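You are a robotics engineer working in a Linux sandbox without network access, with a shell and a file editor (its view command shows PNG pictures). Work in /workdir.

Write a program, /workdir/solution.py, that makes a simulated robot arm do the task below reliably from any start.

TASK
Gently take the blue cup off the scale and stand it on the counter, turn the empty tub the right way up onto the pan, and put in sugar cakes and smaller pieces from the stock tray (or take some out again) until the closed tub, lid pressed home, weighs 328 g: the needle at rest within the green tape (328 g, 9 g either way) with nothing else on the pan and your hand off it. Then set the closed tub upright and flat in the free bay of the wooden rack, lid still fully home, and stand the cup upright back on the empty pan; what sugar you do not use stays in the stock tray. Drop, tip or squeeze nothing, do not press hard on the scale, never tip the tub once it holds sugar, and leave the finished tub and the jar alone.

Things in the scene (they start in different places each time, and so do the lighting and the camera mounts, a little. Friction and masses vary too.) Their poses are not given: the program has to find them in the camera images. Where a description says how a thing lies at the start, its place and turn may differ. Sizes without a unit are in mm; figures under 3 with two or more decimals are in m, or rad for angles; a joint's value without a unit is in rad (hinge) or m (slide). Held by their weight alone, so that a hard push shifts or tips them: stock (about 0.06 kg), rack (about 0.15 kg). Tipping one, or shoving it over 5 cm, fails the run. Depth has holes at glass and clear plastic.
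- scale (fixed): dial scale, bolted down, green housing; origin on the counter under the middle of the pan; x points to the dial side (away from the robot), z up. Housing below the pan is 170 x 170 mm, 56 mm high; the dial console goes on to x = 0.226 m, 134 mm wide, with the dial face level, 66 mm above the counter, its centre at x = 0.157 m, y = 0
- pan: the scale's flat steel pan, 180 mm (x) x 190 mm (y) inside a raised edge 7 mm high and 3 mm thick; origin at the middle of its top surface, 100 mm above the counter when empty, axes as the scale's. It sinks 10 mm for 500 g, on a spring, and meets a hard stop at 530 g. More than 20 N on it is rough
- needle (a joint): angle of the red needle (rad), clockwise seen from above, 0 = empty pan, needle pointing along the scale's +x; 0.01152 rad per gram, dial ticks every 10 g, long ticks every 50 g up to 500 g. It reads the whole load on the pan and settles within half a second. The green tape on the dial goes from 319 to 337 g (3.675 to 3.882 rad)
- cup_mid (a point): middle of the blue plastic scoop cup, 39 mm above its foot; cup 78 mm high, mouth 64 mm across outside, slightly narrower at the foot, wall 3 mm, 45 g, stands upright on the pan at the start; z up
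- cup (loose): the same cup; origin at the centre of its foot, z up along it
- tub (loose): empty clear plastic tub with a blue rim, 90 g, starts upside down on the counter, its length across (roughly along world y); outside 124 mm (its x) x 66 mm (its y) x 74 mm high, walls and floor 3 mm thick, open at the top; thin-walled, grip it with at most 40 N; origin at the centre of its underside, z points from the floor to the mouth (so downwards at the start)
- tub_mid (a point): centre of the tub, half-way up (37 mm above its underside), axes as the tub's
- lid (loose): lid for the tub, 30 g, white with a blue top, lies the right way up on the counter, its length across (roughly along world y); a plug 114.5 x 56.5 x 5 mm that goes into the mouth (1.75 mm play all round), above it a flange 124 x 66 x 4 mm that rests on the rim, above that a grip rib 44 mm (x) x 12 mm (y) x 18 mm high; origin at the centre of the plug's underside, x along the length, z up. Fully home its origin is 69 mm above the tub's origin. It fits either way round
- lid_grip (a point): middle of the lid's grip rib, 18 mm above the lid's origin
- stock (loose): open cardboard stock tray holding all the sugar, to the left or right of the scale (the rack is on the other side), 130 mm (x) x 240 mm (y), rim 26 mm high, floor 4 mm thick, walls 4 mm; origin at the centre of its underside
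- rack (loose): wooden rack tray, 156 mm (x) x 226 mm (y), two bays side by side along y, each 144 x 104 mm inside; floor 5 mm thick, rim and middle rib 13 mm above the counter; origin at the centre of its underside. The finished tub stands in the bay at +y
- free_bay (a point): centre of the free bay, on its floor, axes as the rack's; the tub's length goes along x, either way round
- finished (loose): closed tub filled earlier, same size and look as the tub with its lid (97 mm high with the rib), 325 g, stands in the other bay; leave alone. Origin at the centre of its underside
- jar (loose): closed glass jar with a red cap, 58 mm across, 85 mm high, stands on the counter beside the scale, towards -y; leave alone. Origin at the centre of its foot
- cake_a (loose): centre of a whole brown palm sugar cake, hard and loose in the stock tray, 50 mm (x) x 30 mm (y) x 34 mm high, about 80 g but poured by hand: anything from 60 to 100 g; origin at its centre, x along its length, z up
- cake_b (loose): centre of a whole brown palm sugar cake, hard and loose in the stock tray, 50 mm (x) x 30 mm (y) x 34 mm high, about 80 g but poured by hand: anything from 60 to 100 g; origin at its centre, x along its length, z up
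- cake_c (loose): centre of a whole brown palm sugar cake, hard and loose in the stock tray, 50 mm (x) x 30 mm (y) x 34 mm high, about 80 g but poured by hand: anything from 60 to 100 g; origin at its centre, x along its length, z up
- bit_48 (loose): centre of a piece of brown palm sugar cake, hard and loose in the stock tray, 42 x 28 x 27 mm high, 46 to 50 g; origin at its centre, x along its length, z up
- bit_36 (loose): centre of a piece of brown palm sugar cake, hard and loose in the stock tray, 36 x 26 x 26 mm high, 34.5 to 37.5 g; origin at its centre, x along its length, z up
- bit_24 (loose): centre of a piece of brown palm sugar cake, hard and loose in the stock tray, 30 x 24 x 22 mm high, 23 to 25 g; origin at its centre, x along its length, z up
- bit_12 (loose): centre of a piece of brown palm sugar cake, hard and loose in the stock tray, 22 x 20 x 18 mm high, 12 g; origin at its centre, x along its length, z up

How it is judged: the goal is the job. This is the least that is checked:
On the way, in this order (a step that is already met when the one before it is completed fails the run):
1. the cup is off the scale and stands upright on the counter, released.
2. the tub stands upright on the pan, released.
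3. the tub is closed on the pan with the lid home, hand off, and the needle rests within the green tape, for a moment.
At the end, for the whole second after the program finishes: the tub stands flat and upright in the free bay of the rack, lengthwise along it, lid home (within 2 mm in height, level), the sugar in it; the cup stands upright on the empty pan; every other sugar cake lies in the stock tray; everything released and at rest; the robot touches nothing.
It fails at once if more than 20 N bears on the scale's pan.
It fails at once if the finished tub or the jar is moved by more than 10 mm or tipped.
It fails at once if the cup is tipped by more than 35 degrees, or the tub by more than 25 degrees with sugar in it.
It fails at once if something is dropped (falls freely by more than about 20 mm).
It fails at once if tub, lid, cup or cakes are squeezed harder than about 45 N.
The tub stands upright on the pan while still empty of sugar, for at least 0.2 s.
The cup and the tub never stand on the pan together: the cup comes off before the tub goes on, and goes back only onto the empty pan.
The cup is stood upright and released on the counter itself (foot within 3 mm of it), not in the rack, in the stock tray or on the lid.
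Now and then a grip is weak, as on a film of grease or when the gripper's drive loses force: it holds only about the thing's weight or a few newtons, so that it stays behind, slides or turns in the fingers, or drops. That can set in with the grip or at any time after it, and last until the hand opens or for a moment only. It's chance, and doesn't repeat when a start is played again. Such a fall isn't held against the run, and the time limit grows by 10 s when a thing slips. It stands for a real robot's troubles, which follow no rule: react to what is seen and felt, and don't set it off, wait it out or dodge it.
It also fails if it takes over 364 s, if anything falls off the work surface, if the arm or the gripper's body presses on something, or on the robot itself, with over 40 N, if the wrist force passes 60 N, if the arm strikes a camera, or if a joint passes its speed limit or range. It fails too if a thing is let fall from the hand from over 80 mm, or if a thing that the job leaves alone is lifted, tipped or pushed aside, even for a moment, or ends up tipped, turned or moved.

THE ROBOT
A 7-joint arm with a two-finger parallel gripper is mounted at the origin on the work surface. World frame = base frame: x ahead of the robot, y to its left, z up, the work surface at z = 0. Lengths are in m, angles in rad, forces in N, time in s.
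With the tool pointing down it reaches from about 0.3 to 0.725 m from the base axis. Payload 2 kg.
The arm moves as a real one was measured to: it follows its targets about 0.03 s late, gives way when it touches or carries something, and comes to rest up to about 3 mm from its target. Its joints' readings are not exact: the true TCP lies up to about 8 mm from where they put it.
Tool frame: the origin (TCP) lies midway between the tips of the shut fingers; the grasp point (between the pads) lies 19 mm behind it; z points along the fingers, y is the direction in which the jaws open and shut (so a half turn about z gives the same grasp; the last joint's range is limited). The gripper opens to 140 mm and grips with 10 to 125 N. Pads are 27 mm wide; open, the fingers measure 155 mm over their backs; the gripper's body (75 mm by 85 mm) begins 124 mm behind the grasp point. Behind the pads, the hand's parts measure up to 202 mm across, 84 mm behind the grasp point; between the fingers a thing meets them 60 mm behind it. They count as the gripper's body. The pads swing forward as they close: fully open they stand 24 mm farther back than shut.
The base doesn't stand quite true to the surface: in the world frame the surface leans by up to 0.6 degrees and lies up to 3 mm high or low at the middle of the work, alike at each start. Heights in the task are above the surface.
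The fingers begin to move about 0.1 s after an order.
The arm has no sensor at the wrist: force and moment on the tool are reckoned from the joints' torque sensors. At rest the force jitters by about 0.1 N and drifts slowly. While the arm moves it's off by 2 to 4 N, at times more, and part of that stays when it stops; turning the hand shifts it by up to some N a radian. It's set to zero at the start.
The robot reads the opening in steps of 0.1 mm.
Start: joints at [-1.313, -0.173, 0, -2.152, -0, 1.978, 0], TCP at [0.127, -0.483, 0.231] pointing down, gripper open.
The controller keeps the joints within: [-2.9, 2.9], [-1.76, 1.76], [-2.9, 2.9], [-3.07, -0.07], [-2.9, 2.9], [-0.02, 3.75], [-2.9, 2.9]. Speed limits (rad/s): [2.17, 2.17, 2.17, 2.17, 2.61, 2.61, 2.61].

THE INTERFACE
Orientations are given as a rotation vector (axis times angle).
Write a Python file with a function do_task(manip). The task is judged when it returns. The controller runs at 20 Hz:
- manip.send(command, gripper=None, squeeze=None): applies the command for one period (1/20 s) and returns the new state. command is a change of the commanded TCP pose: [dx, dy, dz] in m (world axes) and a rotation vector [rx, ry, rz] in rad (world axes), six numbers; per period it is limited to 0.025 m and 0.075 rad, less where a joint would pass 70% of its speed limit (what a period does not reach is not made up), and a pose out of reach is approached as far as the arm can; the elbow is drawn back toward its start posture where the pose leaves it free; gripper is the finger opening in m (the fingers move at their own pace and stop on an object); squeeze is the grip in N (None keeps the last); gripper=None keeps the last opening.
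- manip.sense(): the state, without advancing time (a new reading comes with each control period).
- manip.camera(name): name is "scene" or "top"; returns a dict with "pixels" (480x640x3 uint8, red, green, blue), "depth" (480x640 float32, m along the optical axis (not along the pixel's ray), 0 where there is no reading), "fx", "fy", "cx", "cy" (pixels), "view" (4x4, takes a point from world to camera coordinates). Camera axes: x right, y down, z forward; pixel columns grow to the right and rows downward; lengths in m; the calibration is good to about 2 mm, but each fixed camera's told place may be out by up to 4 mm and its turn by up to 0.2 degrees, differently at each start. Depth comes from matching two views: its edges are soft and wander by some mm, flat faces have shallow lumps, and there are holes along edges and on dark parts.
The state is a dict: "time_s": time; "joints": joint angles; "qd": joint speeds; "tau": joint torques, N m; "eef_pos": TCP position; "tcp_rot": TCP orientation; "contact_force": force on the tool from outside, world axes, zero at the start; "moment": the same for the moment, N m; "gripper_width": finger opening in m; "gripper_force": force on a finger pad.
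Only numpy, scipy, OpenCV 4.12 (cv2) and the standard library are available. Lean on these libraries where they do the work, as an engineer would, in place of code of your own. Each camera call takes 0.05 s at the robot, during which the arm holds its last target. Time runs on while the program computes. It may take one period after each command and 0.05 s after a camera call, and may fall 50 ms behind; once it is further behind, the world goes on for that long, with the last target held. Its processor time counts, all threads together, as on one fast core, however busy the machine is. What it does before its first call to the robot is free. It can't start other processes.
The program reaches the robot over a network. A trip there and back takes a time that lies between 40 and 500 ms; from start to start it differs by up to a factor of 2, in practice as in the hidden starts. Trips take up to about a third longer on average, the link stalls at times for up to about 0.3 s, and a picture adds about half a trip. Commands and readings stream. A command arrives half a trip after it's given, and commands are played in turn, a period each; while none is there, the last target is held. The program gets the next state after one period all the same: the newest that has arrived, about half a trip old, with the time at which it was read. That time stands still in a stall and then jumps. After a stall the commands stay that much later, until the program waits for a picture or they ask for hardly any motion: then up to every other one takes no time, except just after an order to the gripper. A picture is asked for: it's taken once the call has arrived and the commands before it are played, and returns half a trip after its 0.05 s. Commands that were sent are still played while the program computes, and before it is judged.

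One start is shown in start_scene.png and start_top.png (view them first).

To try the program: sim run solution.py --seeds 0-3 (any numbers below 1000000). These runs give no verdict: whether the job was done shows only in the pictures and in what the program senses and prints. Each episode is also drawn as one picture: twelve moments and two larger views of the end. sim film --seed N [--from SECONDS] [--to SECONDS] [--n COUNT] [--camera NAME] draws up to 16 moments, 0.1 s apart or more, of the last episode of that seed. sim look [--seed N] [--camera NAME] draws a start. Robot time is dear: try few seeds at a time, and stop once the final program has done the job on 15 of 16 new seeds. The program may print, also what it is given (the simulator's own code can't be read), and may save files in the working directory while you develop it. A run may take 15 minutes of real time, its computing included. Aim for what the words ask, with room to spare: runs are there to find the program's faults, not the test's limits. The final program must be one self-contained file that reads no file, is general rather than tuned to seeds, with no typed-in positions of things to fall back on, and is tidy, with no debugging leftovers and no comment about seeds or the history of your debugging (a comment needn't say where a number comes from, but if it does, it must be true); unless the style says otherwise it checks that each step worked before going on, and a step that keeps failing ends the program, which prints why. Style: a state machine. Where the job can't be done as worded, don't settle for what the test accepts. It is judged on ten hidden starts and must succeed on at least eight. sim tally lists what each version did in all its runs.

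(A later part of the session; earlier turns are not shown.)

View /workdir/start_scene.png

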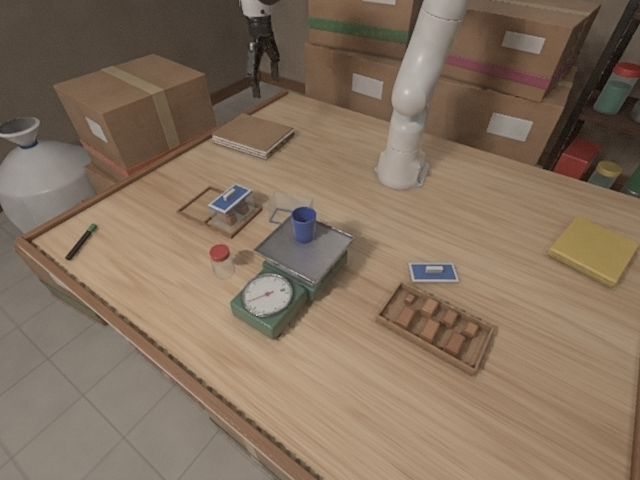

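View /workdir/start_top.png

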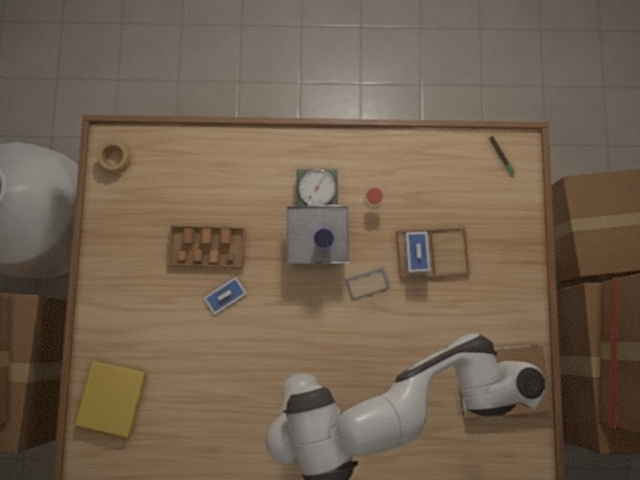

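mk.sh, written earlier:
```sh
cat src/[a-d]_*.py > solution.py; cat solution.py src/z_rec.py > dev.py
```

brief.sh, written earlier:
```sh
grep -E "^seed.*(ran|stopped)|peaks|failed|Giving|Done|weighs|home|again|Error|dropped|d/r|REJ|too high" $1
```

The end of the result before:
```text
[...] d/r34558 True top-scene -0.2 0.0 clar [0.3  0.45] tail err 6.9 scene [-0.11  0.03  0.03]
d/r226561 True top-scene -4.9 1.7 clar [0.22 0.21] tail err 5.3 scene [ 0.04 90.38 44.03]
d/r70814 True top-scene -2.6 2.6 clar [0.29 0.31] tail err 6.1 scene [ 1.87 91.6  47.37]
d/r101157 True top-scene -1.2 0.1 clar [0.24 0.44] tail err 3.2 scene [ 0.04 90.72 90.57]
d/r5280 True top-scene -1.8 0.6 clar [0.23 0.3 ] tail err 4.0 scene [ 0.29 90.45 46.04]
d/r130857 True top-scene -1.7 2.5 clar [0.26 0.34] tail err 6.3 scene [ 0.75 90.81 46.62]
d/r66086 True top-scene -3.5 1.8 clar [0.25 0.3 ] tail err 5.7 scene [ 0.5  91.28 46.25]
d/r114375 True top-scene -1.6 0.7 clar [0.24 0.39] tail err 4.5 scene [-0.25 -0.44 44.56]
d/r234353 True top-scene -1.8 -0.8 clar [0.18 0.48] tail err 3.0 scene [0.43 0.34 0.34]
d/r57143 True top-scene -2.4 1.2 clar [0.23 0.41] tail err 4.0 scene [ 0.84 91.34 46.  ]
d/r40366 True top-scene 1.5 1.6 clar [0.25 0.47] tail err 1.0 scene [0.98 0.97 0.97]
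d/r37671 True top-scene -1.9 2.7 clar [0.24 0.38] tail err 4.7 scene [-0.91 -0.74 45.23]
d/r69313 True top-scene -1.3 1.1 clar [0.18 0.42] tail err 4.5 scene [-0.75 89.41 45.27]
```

```bash
cd /workdir; cp dev.py inject.py; cat >> inject.py <<'E'
_c=Job.carry;ONCE=[1]
def c2(s,thing,ways,g):
    if thing is s.tub and s.contents() and ONCE and int(abs(s.manip.fr[0][2]['view'][0,3])*1e7)==37671:
        ONCE.clear()
        for w in ways: w.pick=raised(w.pick,.0368);w.put=raised(w.put,.0368)
    return _c(s,thing,ways,g)
Job.carry=c2
E
sim run inject.py --seeds 101-103 > o1.txt; sh brief.sh o1.txt; grep -A32 "stayed" o1.txt | grep -v read_scale
```

```text
seed 101: ran (286.08 s, 2.62 s of it while the program computed)
  peaks (forces smoothed over 0.04 s; joint_speed as a share of its limit): {'wrist_N': 10.58, 'joint_speed': 0.63}
             the open tub weighs 90.1 g
    137.4 s  move_sugar failed: the grip went weak
          . locate_dropped [506.7 220.1   4. ] 0.08 (0.05, 0.03, 0.034)
             the open tub weighs 90.1 g
             the open tub weighs 150.2 g
             the open tub weighs 212.1 g
             the open tub weighs 258.1 g
             the open tub weighs 295.4 g
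             the lid is -0.0 mm from home
             the closed tub weighs 327.3 g
    Done.
    d/r48867
seed 102: ran (267.87 s, 2.19 s of it while the program computed)
  peaks (forces smoothed over 0.04 s; joint_speed as a share of its limit): {'wrist_N': 8.44, 'joint_speed': 0.61}
             the open tub weighs 90.5 g
             the open tub weighs 157.8 g
             the open tub weighs 220.3 g
             the open tub weighs 269.6 g
             the open tub weighs 293.5 g
             the lid is -0.2 mm from home
             the closed tub weighs 324.6 g
    Done.
    d/r23764
seed 103: ran (276.67 s, 2.42 s of it while the program computed)
  peaks (forces smoothed over 0.04 s; joint_speed as a share of its limit): {'wrist_N': 9.62, 'joint_speed': 0.61}
             the open tub weighs 89.7 g
             the open tub weighs 158.0 g
             the open tub weighs 237.9 g
             the open tub weighs 286.8 g
             the open tub weighs 298.7 g
             the lid is -0.1 mm from home
             the closed tub weighs 329.0 g
    223.8 s  store_tub failed: the tub stayed on the pan
             the lid is +0.1 mm from home
             the closed tub weighs 328.7 g
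    Done.
    d/r37671
    223.8 s  store_tub failed: the tub stayed on the pan
    223.8 s  see_rack
    226.8 s  see_lid
          . locate_lid [524.4 -23.6 162.4] moved [-0.6 -0.1  0. ] 0.001 
    227.6 s  press_lid
          . feel_pan 1.1 exy=[0.4 0. ]
             the lid is +0.1 mm from home
    233.4 s  check_weight
          . locate_lid [524.4 -23.6 162.4] moved [ 0. -0.  0.] -0.0 
          . shift_tub [524.4 -23.6  93.4] moved [-0.5 -0.1  0. ] 0.0 up
             the closed tub weighs 328.7 g
    236.2 s  store_tub
          . choose spin=0.0 tilt=0.00 in=0.022 yaw -1.49>-0.08 to [499.2 306.3   5. ]
          . grip t=245.2 w=65.4 f=27.2 err=[-0.9  0.2 -0.1]
          . lower dz=0.9 goal=0.6 exy=[0.4 0.2]
          . shift_tub [499.2 306.3   5. ] moved [-25.2 329.9 -88.4] 1.406 up
    254.6 s  see_rack
          . locate_lid [498.7 305.7  74. ] moved [-0.6 -0.6  0. ] 0.005 
          . shift_tub [498.7 305.7   5. ] moved [-0.6 -0.6  0. ] 0.005 up
          . locate_cup [319.4 279.6   0. ] moved [-0.2 -0.5  0. ] 0.0 up
    257.4 s  cup_back
          . choose spin=0.0 tilt=0.00 in=0.028 yaw 0.00>0.00 to [525.3 -21.8 100. ]
          . grip t=263.3 w=63.4 f=20.2 err=[ 0.1 -0.4 -0.6]
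          . feel_pan 0.8 exy=[0.6 0.1]
          . lower dz=-0.9 goal=-1.2 exy=[0.6 0.1]
    272.8 s  see_pan
          . locate_cup [526.7 -20.8  99.1] moved [ 1.4  1.1 -0.9] 0.0 up
    Done.
```

```bash
cd /workdir && sh mk.sh && wc -l solution.py && awk 'length>120' solution.py | head; grep -niE "seed|debug|todo" solution.py; python3 -m pyflakes solution.py 2>&1 | head; cat brief.sh; sim tally | tail -20
```

```bash
cd /workdir && cat src/d_job.py | head -520
```

```text
1740 solution.py
grep -E "^seed.*(ran|stopped)|peaks|failed|Giving|Done|weighs|home|again|Error|dropped|d/r|REJ|too high" $1
versions 1-1: 48 runs
version 2, probe2.py: 1 runs, on seeds 0; peak wrist force 9 N, highest fall 0 mm, largest shift of a thing to be left alone 0 mm
version 3, probe3.py: 3 runs, on seeds 0-1,4; peak wrist force 67 N, highest fall 0 mm, largest shift of a thing to be left alone 0 mm
version 4, dev.py: 2 runs, on seeds 0-1; peak wrist force 12 N, highest fall 3 mm, largest shift of a thing to be left alone 0 mm
version 5, dev.py: 4 runs, on seeds 1-4; peak wrist force 20 N, highest fall 5 mm, largest shift of a thing to be left alone 0 mm
version 6, dev.py: 4 runs, on seeds 3,5-7; peak wrist force 11 N, highest fall 0 mm, largest shift of a thing to be left alone 0 mm
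version 7, dev.py: 4 runs, on seeds 3,24,28,41; peak wrist force 11 N, highest fall 5 mm, largest shift of a thing to be left alone 0 mm
version 8, dev.py: 4 runs, on seeds 3,8,21,41; peak wrist force 12 N, highest fall 4 mm, largest shift of a thing to be left alone 0 mm
version 9, inject.py: 4 runs, on seeds 9-12; peak wrist force 11 N, highest fall 54 mm, largest shift of a thing to be left alone 0 mm
version 10, inject.py: 4 runs, on seeds 9-10,13-14; peak wrist force 11 N, highest fall 153 mm, largest shift of a thing to be left alone 0 mm
version 11, solution.py: 8 runs, on seeds 100-107; peak wrist force 26 N, highest fall 28 mm, largest shift of a thing to be left alone 0 mm
version 12, dev.py: 4 runs, on seeds 101-103,107; peak wrist force 13 N, highest fall 4 mm, largest shift of a thing to be left alone 0 mm
version 13, inject.py: 3 runs, on seeds 101-103; peak wrist force 11 N, highest fall 5 mm, largest shift of a thing to be left alone 0 mm
The program as it stands hasn't run.
```

```text
# ----------------------------------------------------------- state machine

@dataclass(frozen=True)
class Grip:
    width: float
    squeeze: float
    hold: tuple              # the grasp point, from the centre of the thing
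    spare_in: float          # opening beyond the width when coming in
    spare_out: float         # the same when letting go
    slack: float             # how far the thing could slide down and still be held
    spin: float = 0.0        # yaw of the hand on the thing
    tilt: float = 0.0
    cost: float = 0.0


@dataclass
class Carry:
    """One way of taking a thing from where it is to where it should be."""
    grip: Grip
    pick: np.ndarray
    put: np.ndarray
    result: Box
    cost: float


def carries(thing, result, grip, cost=0.0, roll=0.0):
    """The ways to take a thing to `result` with a grip, rolling it about the jaws on the way."""
    start = thing.world(np.add(grip.hold, (0, 0, thing.size[2] / 2)))
    end = result.world(rigid(0, (0, -roll, 0))[:3, :3] @ grip.hold + (0, 0, result.size[2] / 2))
    ways = []
    for half_turns in (0, 1, -1):
        yaw, sign = wrap(thing.yaw + grip.spin) + half_turns * np.pi, (-1) ** half_turns
        pick = hand_pose(start, yaw, grip.width, sign * grip.tilt)
        put = hand_pose(end, yaw + wrap(result.yaw - thing.yaw), grip.width, sign * (grip.tilt + roll))
        ways.append(Carry(grip, pick, put, result, cost + grip.cost + 0.3 * abs(put[3] - pick[3])))
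    return ways


def level_carries(thing, places, grips):
    """The ways to take a thing, either way round, to one of some (foot, yaw, cost) places."""
    return [way for (foot, yaw, cost), flip, grip in product(places, (0, np.pi), grips)
            for way in carries(thing, replace(thing, foot=foot, yaw=yaw + flip), grip, cost)]


def leaning(grip, hold):
    """Grips from which the hand can roll a thing by a quarter turn."""
    return [replace(grip, hold=hold, tilt=more - np.pi / 4, cost=4 * abs(more)) for more in (0, -0.17, 0.17)]


class Job:
    """The task as a state machine.

    A state that acts is followed by one that looks at the outcome and decides
    what comes next. That is also where an action goes when it fails.
    """

    TRIES = 5
    SLOT = 0.0225    # the two cakes stand this far either side of the middle of the tub

    def __init__(self, manip):
        self.manip = manip
        self.calibration = Calibration()
        self.arm = Arm(manip, self.calibration)
        self.views, self.dials = None, {}
        self.scale = self.console = self.jar = self.finished = self.rack = self.stock = None
        self.cup = self.tub = self.lid = None
        self.sugar = []
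        self.load = 0.0                  # on the pan now
        self.open_load = 0.0             # the open tub when it was last weighed
        self.lid_grams = LID_G
        self.piece, self.adding = None, True    # the sugar being moved, and which way
        self.views_before = None                # from before it was moved
        self.upset = False               # the last state failed, so things may be anywhere

    def run(self):
        outcome = {self.cup_off: self.see_cup, self.turn_tub: self.see_tub, self.move_sugar: self.weigh,
                   self.lid_on: self.see_lid, self.press_lid: self.see_lid, self.lid_off: self.see_lid,
                   self.store_tub: self.see_rack, self.cup_back: self.see_pan}
        state, failures, visits = self.survey, Counter(), Counter()
        while state is not None:
            name = state.__name__
            print(f"{self.arm.time:5.1f} s  {name}")
            visits[name] += 1
            if visits[name] > (4 if state in (self.weigh, self.choose_sugar, self.move_sugar) else 2) * self.TRIES:
                print(f"Giving up: {name} keeps coming round without the job getting any further.")
                return
            try:
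                state, self.upset = state(), False
            except StepFailed as why:
                failures[name] += 1
                if failures[name] >= self.TRIES:
                    print(f"Giving up: {name} failed {self.TRIES} times, last because {why}.")
                    return
                print(f"{self.arm.time:5.1f} s  {name} failed: {why}")
                state, self.upset = outcome.get(state, state), True
        print("Done.")

    # ---- what is where

    @property
    def pan_z(self):
        return PAN_Z - self.load * SINK_PER_G

    @property
    def pan_spot(self):
        return self.scale.world((-0.01, 0, PAN_Z))

    @property
    def bay(self):
        return Box(self.rack.world((0, -BAY_Y, RACK_FLOOR)), self.rack.yaw, BAY_SIZE)

    def on_pan(self, thing):
        return self.scale.covers(thing.foot) and thing.foot[2] > 0.05

    def stands_on_pan(self, vessel):
        return vessel.mouth == "up" and all(self.scale.covers(point, -0.004) for point in vessel.points(2))

    def floor(self, point):
        """Height of the ground for a thing seen at a point."""
        for ground, z in ((self.scale, self.pan_z), (self.rack, RACK_FLOOR), (self.stock, STOCK_WALL)):
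            if ground.covers(point):
                return z
        return 0.0

    def contents(self):
        return [piece for piece in self.sugar if self.tub.covers(piece.foot)]

    def with_riders(self, thing):
        """A thing and what moves along with it."""
        if thing is not self.tub:
            return [thing]
        return [thing, *self.contents()] + [self.lid] * bool(self.contents() and self.tub.covers(self.lid.foot))

    def shift_tub(self, new):
        for rider in self.with_riders(self.tub)[1:]:
            rider.foot, rider.yaw = new.world(self.tub.local(rider.foot)), rider.yaw + new.yaw - self.tub.yaw
        self.tub = new

    def obstacles(self, *ignored):
        things = [self.scale, self.console, self.jar, self.finished, self.cup, self.lid, *self.sugar,
                  *self.stock.walls(STOCK_WALL), *self.rack.walls(RACK_WALL)]
        if self.tub not in ignored:
            things += self.tub.walls(TUB_WALL) if self.tub.mouth == "up" else [self.tub]
        return [thing for thing in things if thing not in ignored]

    def free_spots(self, near, room, *ignored):
        """Places on the bare counter in front of the base: roomy ones first, then near ones."""
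        grid = np.array(list(product(np.arange(0.26, 0.47, 0.02), np.arange(-0.40, 0.41, 0.02), [0.0])))
        grid = grid[np.linalg.norm(grid, axis=1) > 0.365]
        solid = self.obstacles(*ignored) + [box for box in (self.stock, self.rack, self.tub) if box not in ignored]
        free = np.min([box.distance(grid) for box in solid], axis=0)
        cost = np.linalg.norm(grid[:, :2] - near[:2], axis=1) + 20 * np.maximum(room - free, 0)
        return grid[np.argsort(cost)]

    def turning_sites(self, thing):
        """(foot, yaw, cost) places on the counter where the hand can lean to either side of a thing."""
        spots = self.free_spots(np.array([0.42, np.clip(thing.foot[1], -0.25, 0.25)]), 0.11, thing)[:12:3]
        return [(spot, np.arctan2(spot[1], spot[0]) + side * QUARTER, 0.2 * rank)
                for rank, spot in enumerate(spots) for side in (-1, 1)]

    def places_in_tub(self, piece):
        """Cakes go across the tub on its floor, smaller pieces on top of the cakes."""
        others, places = [p for p in self.contents() if p is not piece], []
        for along in (*np.linspace(-0.025, 0.025, 9), -self.SLOT, self.SLOT):
            trial = replace(piece, foot=self.tub.world((along, 0, TUB_WALL)), yaw=self.tub.yaw + QUARTER)
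            if clearance(trial.points(), others) > 0.004:
                places.append((trial.foot, trial.yaw, 2 + 1000 * abs(abs(along) - self.SLOT)))
        for cake in others:
            bare = not any(cake.covers(other.foot) for other in others if other is not cake)
            if cake.kind == CAKE and bare and cake.top + piece.size[2] < self.tub.foot[2] + LID_HOME - 0.003:
                places.append((np.r_[cake.foot[:2], cake.top], cake.yaw, cake.grams / 100))
        return places

    def places_in_stock(self, piece):
        others = [p for p in self.sugar if p is not piece] + self.stock.walls(STOCK_WALL)
        feet = self.stock.world(list(product((-0.028, 0.028), np.arange(-0.09, 0.091, 0.01), [STOCK_WALL])))
        room = [clearance(Box(foot, self.stock.yaw, np.add(piece.size, (0, 0.02, 0))).points(), others)
                for foot in feet]
        return [(feet[i], self.stock.yaw, 20) for i in np.argsort(room)[-3:] if room[i] > 0.002]

    # ---- looking

    def shoot(self, name, count=1):
        return View(name, [self.manip.camera(name) for _ in range(count)], self.calibration)

    def look(self, *things, count=1):
        """Draw the arm back until it hides neither the scale nor the things; take pictures; weigh."""
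        here, top = self.arm.goal, self.views[0]
        targets = [thing.points(3) for thing in (self.scale, *things)]
        if self.upset:
            targets.append(self.free_spots(here, 0))
        targets = top.project(np.vstack(targets))
        bearing, options = np.arctan2(here[1], here[0]), []
        for turn in sorted(np.arange(-1.5, 1.51, 0.1), key=lambda angle: abs(angle - bearing)):
            way = np.array([np.cos(turn), np.sin(turn)])
            links = top.project([(*(way * r), z) for r, z in ((0.32, 0.25), (0.32, 0.62), (0.2, 0.68), (0.05, 0.68))])
            gap = np.linalg.norm(targets[:, None] - links, axis=2).min()    # pixels
            options.append((min(gap, 50), np.r_[0.32 * way, 0.22, np.clip(here[3], turn - 1.6, turn + 1.6), 0]))
        self.travel(max(options, key=lambda option: option[0])[1])
        self.views = [self.shoot(name, count) for name in CAMERAS]
        self.read_scale()

    def read_scale(self):
        readings, clarity = np.array([self.dials[view.name].read(view) for view in self.views]).T
        if np.ptp(readings) > 10 and clarity.min() > 0.18:
            raise StepFailed("the needle is not at rest")
        self.load = float(np.average(readings, weights=clarity ** 2))

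    def pressed(self):
        """How far the pan has been pushed down from where its load puts it, read off the needle."""
        grams, _ = self.dials["scene"].read(self.shoot("scene"), max(-12, self.load - 60))
        self.arm.tick()
        return (grams - self.load) * SINK_PER_G

    def locate_all(self, views):
        self.scale = find_scale(views)
        self.console = Box(self.scale.world((DIAL_X, 0, 0)), self.scale.yaw, CONSOLE_SIZE)
        self.jar = find_jar(views)
        lids = sorted(find_lids(views, lambda _: (0, RACK_FLOOR + LID_HOME)), key=lambda lid: lid.top)
        if len(lids) < 2 or lids[0].top == lids[-1].top:
            raise StepFailed("the lid and the finished tub are not both in sight")
        self.lid = lids[0]
        self.finished = Box(lids[-1].foot * (1, 1, 0), lids[-1].yaw, (*TUB_SIZE[:2], lids[-1].top))
        self.rack = find_rack(views, self.finished)
        self.stock = find_stock(views, self.scale, self.rack, self.jar)
        self.locate_cup()
        self.locate_tub(views)
        return lids

    def locate_cup(self):
        self.cup = find_cup(self.views, self.floor, (self.lid, self.finished))

    def locate_tub(self, views):
        self.tub = find_tub(views, self.floor, (self.console, self.jar, self.finished, self.cup), self.tub)

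    def locate_lid(self):
        lids = [lid for lid in find_lids(self.views[:1], lambda p: (self.floor(p), self.floor(p) + LID_HOME))
                if not self.finished.covers(lid.foot)]
        if not lids:    # glare may have taken its colour
            lid, strength = fit_lid(self.views, self.lid.pose, self.lid.foot[2])
            if strength < 0.3:
                raise StepFailed("the lid is not in sight")
            lids = [lid]
        self.lid = lid_in_stereo(self.views, lids[0])
        if abs(self.lid.foot[2] - lids[0].foot[2]) < 0.0032:
            self.lid = fit_lid(self.views, lids[0].pose, lids[0].foot[2])[0]

    def locate_closed_tub(self):
        self.locate_lid()
        if self.lid.foot[2] < self.floor(self.lid.foot) + LID_HOME / 2:
            raise StepFailed("the lid has come off the tub")
        lid = replace(self.lid)
        self.shift_tub(replace(self.tub, foot=lid.foot - (0, 0, LID_HOME),
                               yaw=self.tub.yaw + wrap(lid.yaw - self.tub.yaw, np.pi)))
        self.lid = lid

    def locate_dropped(self, piece):
        """Find a piece that did not arrive; the needle tells whether it is on the scale."""
        others = [p for p in self.sugar if p is not piece]
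        weighed = self.load > self.open_load + (6 if self.adding else -6)

        def levels(point):
            if self.scale.covers(point) != weighed:
                return []
            ground = self.floor(point) + TUB_WALL * self.tub.covers(point)
            return ([other.top for other in others if other.covers(point, 0.01)]
                    + [ground] * (not any(other.covers(point) for other in others)))

        slots = self.tub.world([(side * self.SLOT, 0, 0.05) for side in (-1, 1)])
        found = find_dropped(self.views, self.views_before, piece, [piece.world((0, 0, piece.size[2])), *slots], levels)
        piece.foot, piece.yaw, piece.size = found.foot, found.yaw, found.size
        for other in others:    # it may have knocked its neighbours in the tray
            if self.stock.covers(other.foot) and np.linalg.norm(other.foot - piece.foot) < 0.07:
                found = fit_sugar(self.views, other, (0.006, 0.006, 0.3))[0]
                other.foot, other.yaw = found.foot, found.yaw

    # ---- moving things

    def travel(self, pose, cargo=None, gently=0.0, opening=0.0):
        """Go up (the first part gently), across just above everything on the way, and down.

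        `cargo` is the thing in the hand and its outline in the tool frame.
        """
        here, margin = self.arm.goal, 0.025
        body = hand_points(max(opening, self.arm.opening))
        if cargo is not None:
            body = np.vstack([body, cargo[1]])
        level = swing(here, pose, np.linspace(0, 1, 8 + int(40 * np.linalg.norm(pose[:2] - here[:2]))))
        swept = np.vstack([from_tool(body, raised(p, -p[2])) for p in level])
        swept = swept[swept[:, 2] < 0.2]
        cruise = margin - swept[:, 2].min()
        for box in self.obstacles(*(self.with_riders(cargo[0]) if cargo else ())):
            over = np.all(np.abs(box.local(swept)[:, :2]) < np.array(box.size[:2]) / 2 + 0.02, axis=1)
            cruise = max(cruise, box.top + margin - swept[over, 2].min(initial=1))
        self.arm.follow((raised(here, gently), 0.1), (raised(here, max(gently, cruise - here[2])), 0.3),
                        (raised(pose, max(0, cruise - pose[2])), Arm.SPEED), (pose, 0.3), lifting=gently > 0)

    def choose(self, thing, ways):
        """The cheapest carry that is in reach and leaves room for the hand at both ends."""
        others, known = self.obstacles(*self.with_riders(thing)), {}

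        def strain(pose, opening):
            key = (*pose.round(4), opening)
            if key not in known:
                near = abs(pose[3] - np.arctan2(pose[1], pose[0])) < 2.6
                room = clearance(from_tool(hand_points(opening), pose), others) if near else -1
                joints = solve_joints(pose) if room > 0.001 else None
                known[key] = np.inf if joints is None else (
                    500 * max(0, 0.008 - room) + 0.1 * joints[6] ** 2 + 2 * max(0, joints[5] - 2.6)
                    + 3 * max(0, -2.6 - joints[3]))
            return known[key]

        best, least = None, np.inf
        for way in sorted(ways, key=lambda w: w.cost):
            cost = way.cost + 0.2 * abs(way.pick[3] - self.arm.goal[3])
            for pose, spare in ((way.pick, way.grip.spare_in), (way.put, way.grip.spare_out)):
                if cost < least:
                    cost += strain(pose, min(way.grip.width + spare, MAX_OPENING))
            if cost < least:
                best, least = way, cost
        if best is None:
            raise StepFailed("the hand cannot get at it")
        return best

    def brink(self, thing):
        """The height down to which the way to a thing is open."""
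        inside = isinstance(thing, Sugar) and self.tub.covers(thing.foot, 0.03)
        return max(thing.top, self.tub.top if inside else STOCK_SIZE[2])

    def approach(self, pose, height, thing, opening, **travel):
        """Come to rest above a pose: at `height`, or over anything the hand has to pass closely."""
        hand = from_tool(hand_points(opening), pose)
        for box in self.obstacles(*self.with_riders(thing)):
            close = box.distance(hand * (1, 1, 0)) < 0.012
            height = max(height, box.top + 0.01 - hand[close, 2].min(initial=1))
        self.travel(raised(pose, height), opening=opening, **travel)
        return self.arm.goal

    def pick_up(self, thing, pose, grip):
        """Grip a thing; returns how far the hand must rise to be in the open again."""
        arm, opening = self.arm, min(grip.width + grip.spare_in, MAX_OPENING)
        arm.set_opening(opening)
        above = self.approach(pose, self.brink(thing) + 0.01 - pose[2], thing, opening)
        arm.settle(0.0012)
        if arm.descend(pose[2], 0.04, 6):
            arm.move(above)
            raise StepFailed("the fingers met something on the way down")
        arm.settle(tries=1)
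        for attempt in range(3):
            if not arm.grip(grip.width, grip.squeeze):
                why = f"the fingers shut to {arm.opening * 1000:.0f} mm, not {grip.width * 1000:.0f} mm"
                break
            if not arm.weak and (attempt > 0 or arm.opening < grip.width + 0.002):
                return above[2] - pose[2]
            why = "the grip is weak" if arm.weak else "it is askew in the fingers"
            print(f"{arm.time:5.1f} s  {why}; gripping again")
            arm.release(opening)
        arm.release(opening)
        arm.move(above)
        raise StepFailed(why)

    def draw_out(self, thing):
        """Pull a held thing out from under the edge of the pan; returns the shift."""
        edge = thing.points(17)
        if thing.foot[2] > 0.05 or clearance(edge, [self.scale]) > 0.005:
            return 0.0
        shift = max(circle(0.02, 0, 16), key=lambda trial: clearance(edge + trial, [self.scale]))
        self.arm.move(raised(self.arm.goal, 0.003))
        self.arm.move(self.arm.goal + (*shift, 0, 0))
        return np.r_[shift, 0, 0]

    def feel_pan(self, z, pressed=0.0, borne=0.0):
        """Step down until the needle shows contact; returns how far above z it began.

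        The first `borne` of the pan's travel does not count as contact. No step
        is longer than the pan's spring can still give way.
        """
        arm, give = self.arm, (STOP_G - 25 - self.load) * SINK_PER_G
        while pressed - borne < (0.0003 if arm.goal[2] < z else 0.002):
            if arm.goal[2] < z - 0.014:
                raise StepFailed("the pan was not felt")
            arm.step_down(max(0.0015, min(give - max(pressed, 0), arm.goal[2] - z + 0.0012)))
            if arm.goal[2] < z:
                arm.wait(0.15)
            pressed = self.pressed()
            arm.check_grip()
        return arm.tool()[2, 3] + pressed - borne - z

    def enter_tub(self, hang):
        """Bring a held piece just inside the rim, shifting it if the needle says it caught."""
        arm, above = self.arm, self.arm.goal
        across = np.r_[about_z(self.tub.yaw)[:, 1], 0, 0]
        for shift in (0, 0.0035, -0.0035, 0.007, -0.007):
            arm.move(above + shift * across)
            for below in (-0.003, 0.004):
                arm.step_down(arm.goal[2] - (self.tub.top + hang - below))
                if self.pressed() > 0.0012:
                    break
            else:
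                return
            arm.move(above + shift * across)
        raise StepFailed("the piece does not go into the tub")

    def lower(self, thing, result, z):
        """Lower the held thing until it is borne; the hand should then be at about z."""
        arm = self.arm
        if self.on_pan(result):
            early = self.feel_pan(z)
            for radius in (0.0035, 0.0055):
                if thing is self.lid and early > 0.0015:    # the plug is on the rim: rub it in
                    arm.circle(radius)
                    early = self.feel_pan(z, self.pressed())
        elif not arm.descend(z + 0.003, 0.025, 4, creep=0.004 if arm.weak else 0.012) and self.left_behind(thing):
            raise StepFailed("the tub has slid from under its lid")
        arm.check_grip()

    def left_behind(self, thing):
        """Is the tub still on the pan? Its lid is as wide, so the fingers cannot tell."""
        return thing is self.tub and self.on_pan(thing) and 0.001 < self.pressed() < 0.009

    def let_go(self, result, grip, clear_z):
        arm = self.arm
        arm.release(arm.opening + grip.spare_out)
        arm.move(raised(arm.goal, max(self.brink(result) + 0.008, clear_z) - arm.goal[2]), 0.12)

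    def set_down(self, cargo, result, pose, grip, gently):
        """Take the held thing to `result`, lower it and let go."""
        arm, thing = self.arm, cargo[0]
        into_tub = isinstance(thing, Sugar) and self.tub.covers(result.foot)
        height = self.tub.top + 0.012 - result.foot[2] if into_tub else grip.slack + 0.004
        above = self.approach(pose, height, thing, grip.width, cargo=cargo, gently=gently)
        arm.settle(0.0004 if thing is self.lid else 0.0009, 3)
        arm.check_grip()
        if into_tub:
            self.enter_tub(pose[2] - result.foot[2])
            result.foot = result.foot + (arm.goal - pose)[:3] * (1, 1, 0)
            arm.descend(pose[2] + grip.slack, 0.04, 5)
        self.lower(thing, result, pose[2])
        self.let_go(result, grip, 0 if into_tub else above[2])

    def put_back(self, cargo, pose, grip, rise, grams):
        """Return the held thing to where it was picked up."""
        arm, thing = self.arm, cargo[0]
        if np.linalg.norm((arm.goal - pose)[:2]) > 0.08 or abs(arm.goal[4] - pose[4]) > 0.3:
            self.travel(raised(pose, rise + grip.slack), cargo)
            arm.settle()
        else:
            arm.move(raised(pose, arm.goal[2] - pose[2]), 0.12)
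            arm.move(raised(pose, min(arm.goal[2] - pose[2], rise + grip.slack)), 0.2)
        if self.on_pan(thing):
            self.feel_pan(pose[2] + 0.0004, self.pressed(), max(0, grams * SINK_PER_G - 0.0004))
        else:
            arm.descend(pose[2] + 0.003, 0.025, 4, creep=0.005)
        self.let_go(thing, grip, pose[2] + rise)

    def carry(self, thing, ways, grams):
        """Move a thing in the best of some ways; if that fails with it in hand, put it back."""
        arm, way = self.arm, self.choose(thing, ways)
        rise = self.pick_up(thing, way.pick, way.grip)
        cargo, back = (thing, (thing.points() - way.pick[:3]) @ tool_axes(way.pick)), way.pick
        if self.on_pan(thing):
            self.load -= grams
        try:
            back = back + self.draw_out(thing)
            if thing is self.tub and self.on_pan(thing):
                arm.follow((raised(arm.goal, 0.015), 0.05), lifting=True)
                arm.wait(0.3)    # for the needle to swing back
                if self.left_behind(thing):
                    raise StepFailed("the tub stayed on the pan")
            self.set_down(cargo, way.result, way.put, way.grip, 0.012 if thing is self.tub else rise)
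        except StepFailed:
            if arm.held is not None:
                self.put_back(cargo, back, way.grip, rise, grams)
            raise
        return way.result

    def move_cup(self, spots):
        cup, ways = self.cup, []
        grip = Grip(CUP_SIZE[0] - 0.002, 20, (0, 0, 0.012), 0.028, 0.02, 0.02)
        for (rank, spot), yaw in product(enumerate(spots), np.arange(-4, 4) * np.pi / 4):
            result = Vessel(spot, yaw, CUP_SIZE)
            if cup.mouth == "up":
                ways += carries(replace(cup, yaw=yaw), result, grip, 0.1 * rank)
            else:
                ways += [way for lean in leaning(grip, (0.005, 0, 0.002))
                         for way in carries(cup, result, lean, 0.1 * rank, QUARTER)]
        if cup.mouth != "up":    # with no room to lean the hand, first move the cup into the open
            for spot, yaw, cost in self.turning_sites(cup):
                ways += carries(cup, replace(cup, foot=spot, yaw=yaw), replace(grip, hold=(0.01, 0, 0.005)), 6 + cost)
        self.cup = self.carry(cup, ways, self.load)

    def move_lid(self, places):
        hold = (0, 0, PAD_DEPTH + LID_TOP + 0.003 - LID_SIZE[2] / 2)
        across = Grip(RIB_SIZE[1], 20, hold, 0.016, 0.012, 0.012)
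        along = replace(across, width=RIB_SIZE[0], spin=QUARTER, cost=3)
        tilted = [replace(across, tilt=tilt, hold=np.add(hold, (-PAD_DEPTH * tilt, 0, 0.002)), cost=3)
                  for tilt in (-0.3, 0.3)]
        self.lid = self.carry(self.lid, level_carries(self.lid, places, [across, along, *tilted]), LID_G)

    # ---- calibrating

    def sight_fingertip(self, pose, names):
        """Show the shut fingers to some cameras; returns the ones that saw them."""
        self.travel(np.array(pose, float))
        self.arm.wait(0.25)
        views, seen = [self.shoot(name) for name in names], []
        self.arm.tick()
        for view in views:
            pixel = find_fingertip(view, self.views[CAMERAS.index(view.name)], self.arm.tool())
            if pixel is not None and self.calibration.saw_fingertip(view.name, self.arm.state["joints"], pixel):
                seen.append(view.name)
        return seen

    def touch_counter(self, near, doubt):
        arm, spot = self.arm, self.free_spots(np.array(near), 0.06)[0]
        self.travel(np.r_[spot[:2], 0.022, np.arctan2(spot[1], spot[0]), 0])
        arm.settle(0.002, 1)
        if not arm.descend(doubt, 0.04, 6, 2 * doubt + 0.006, lambda: arm.state["gripper_force"] > 0.3):
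            raise StepFailed("the counter was not felt")
        self.calibration.touched(arm.state["joints"], 0.0)
```

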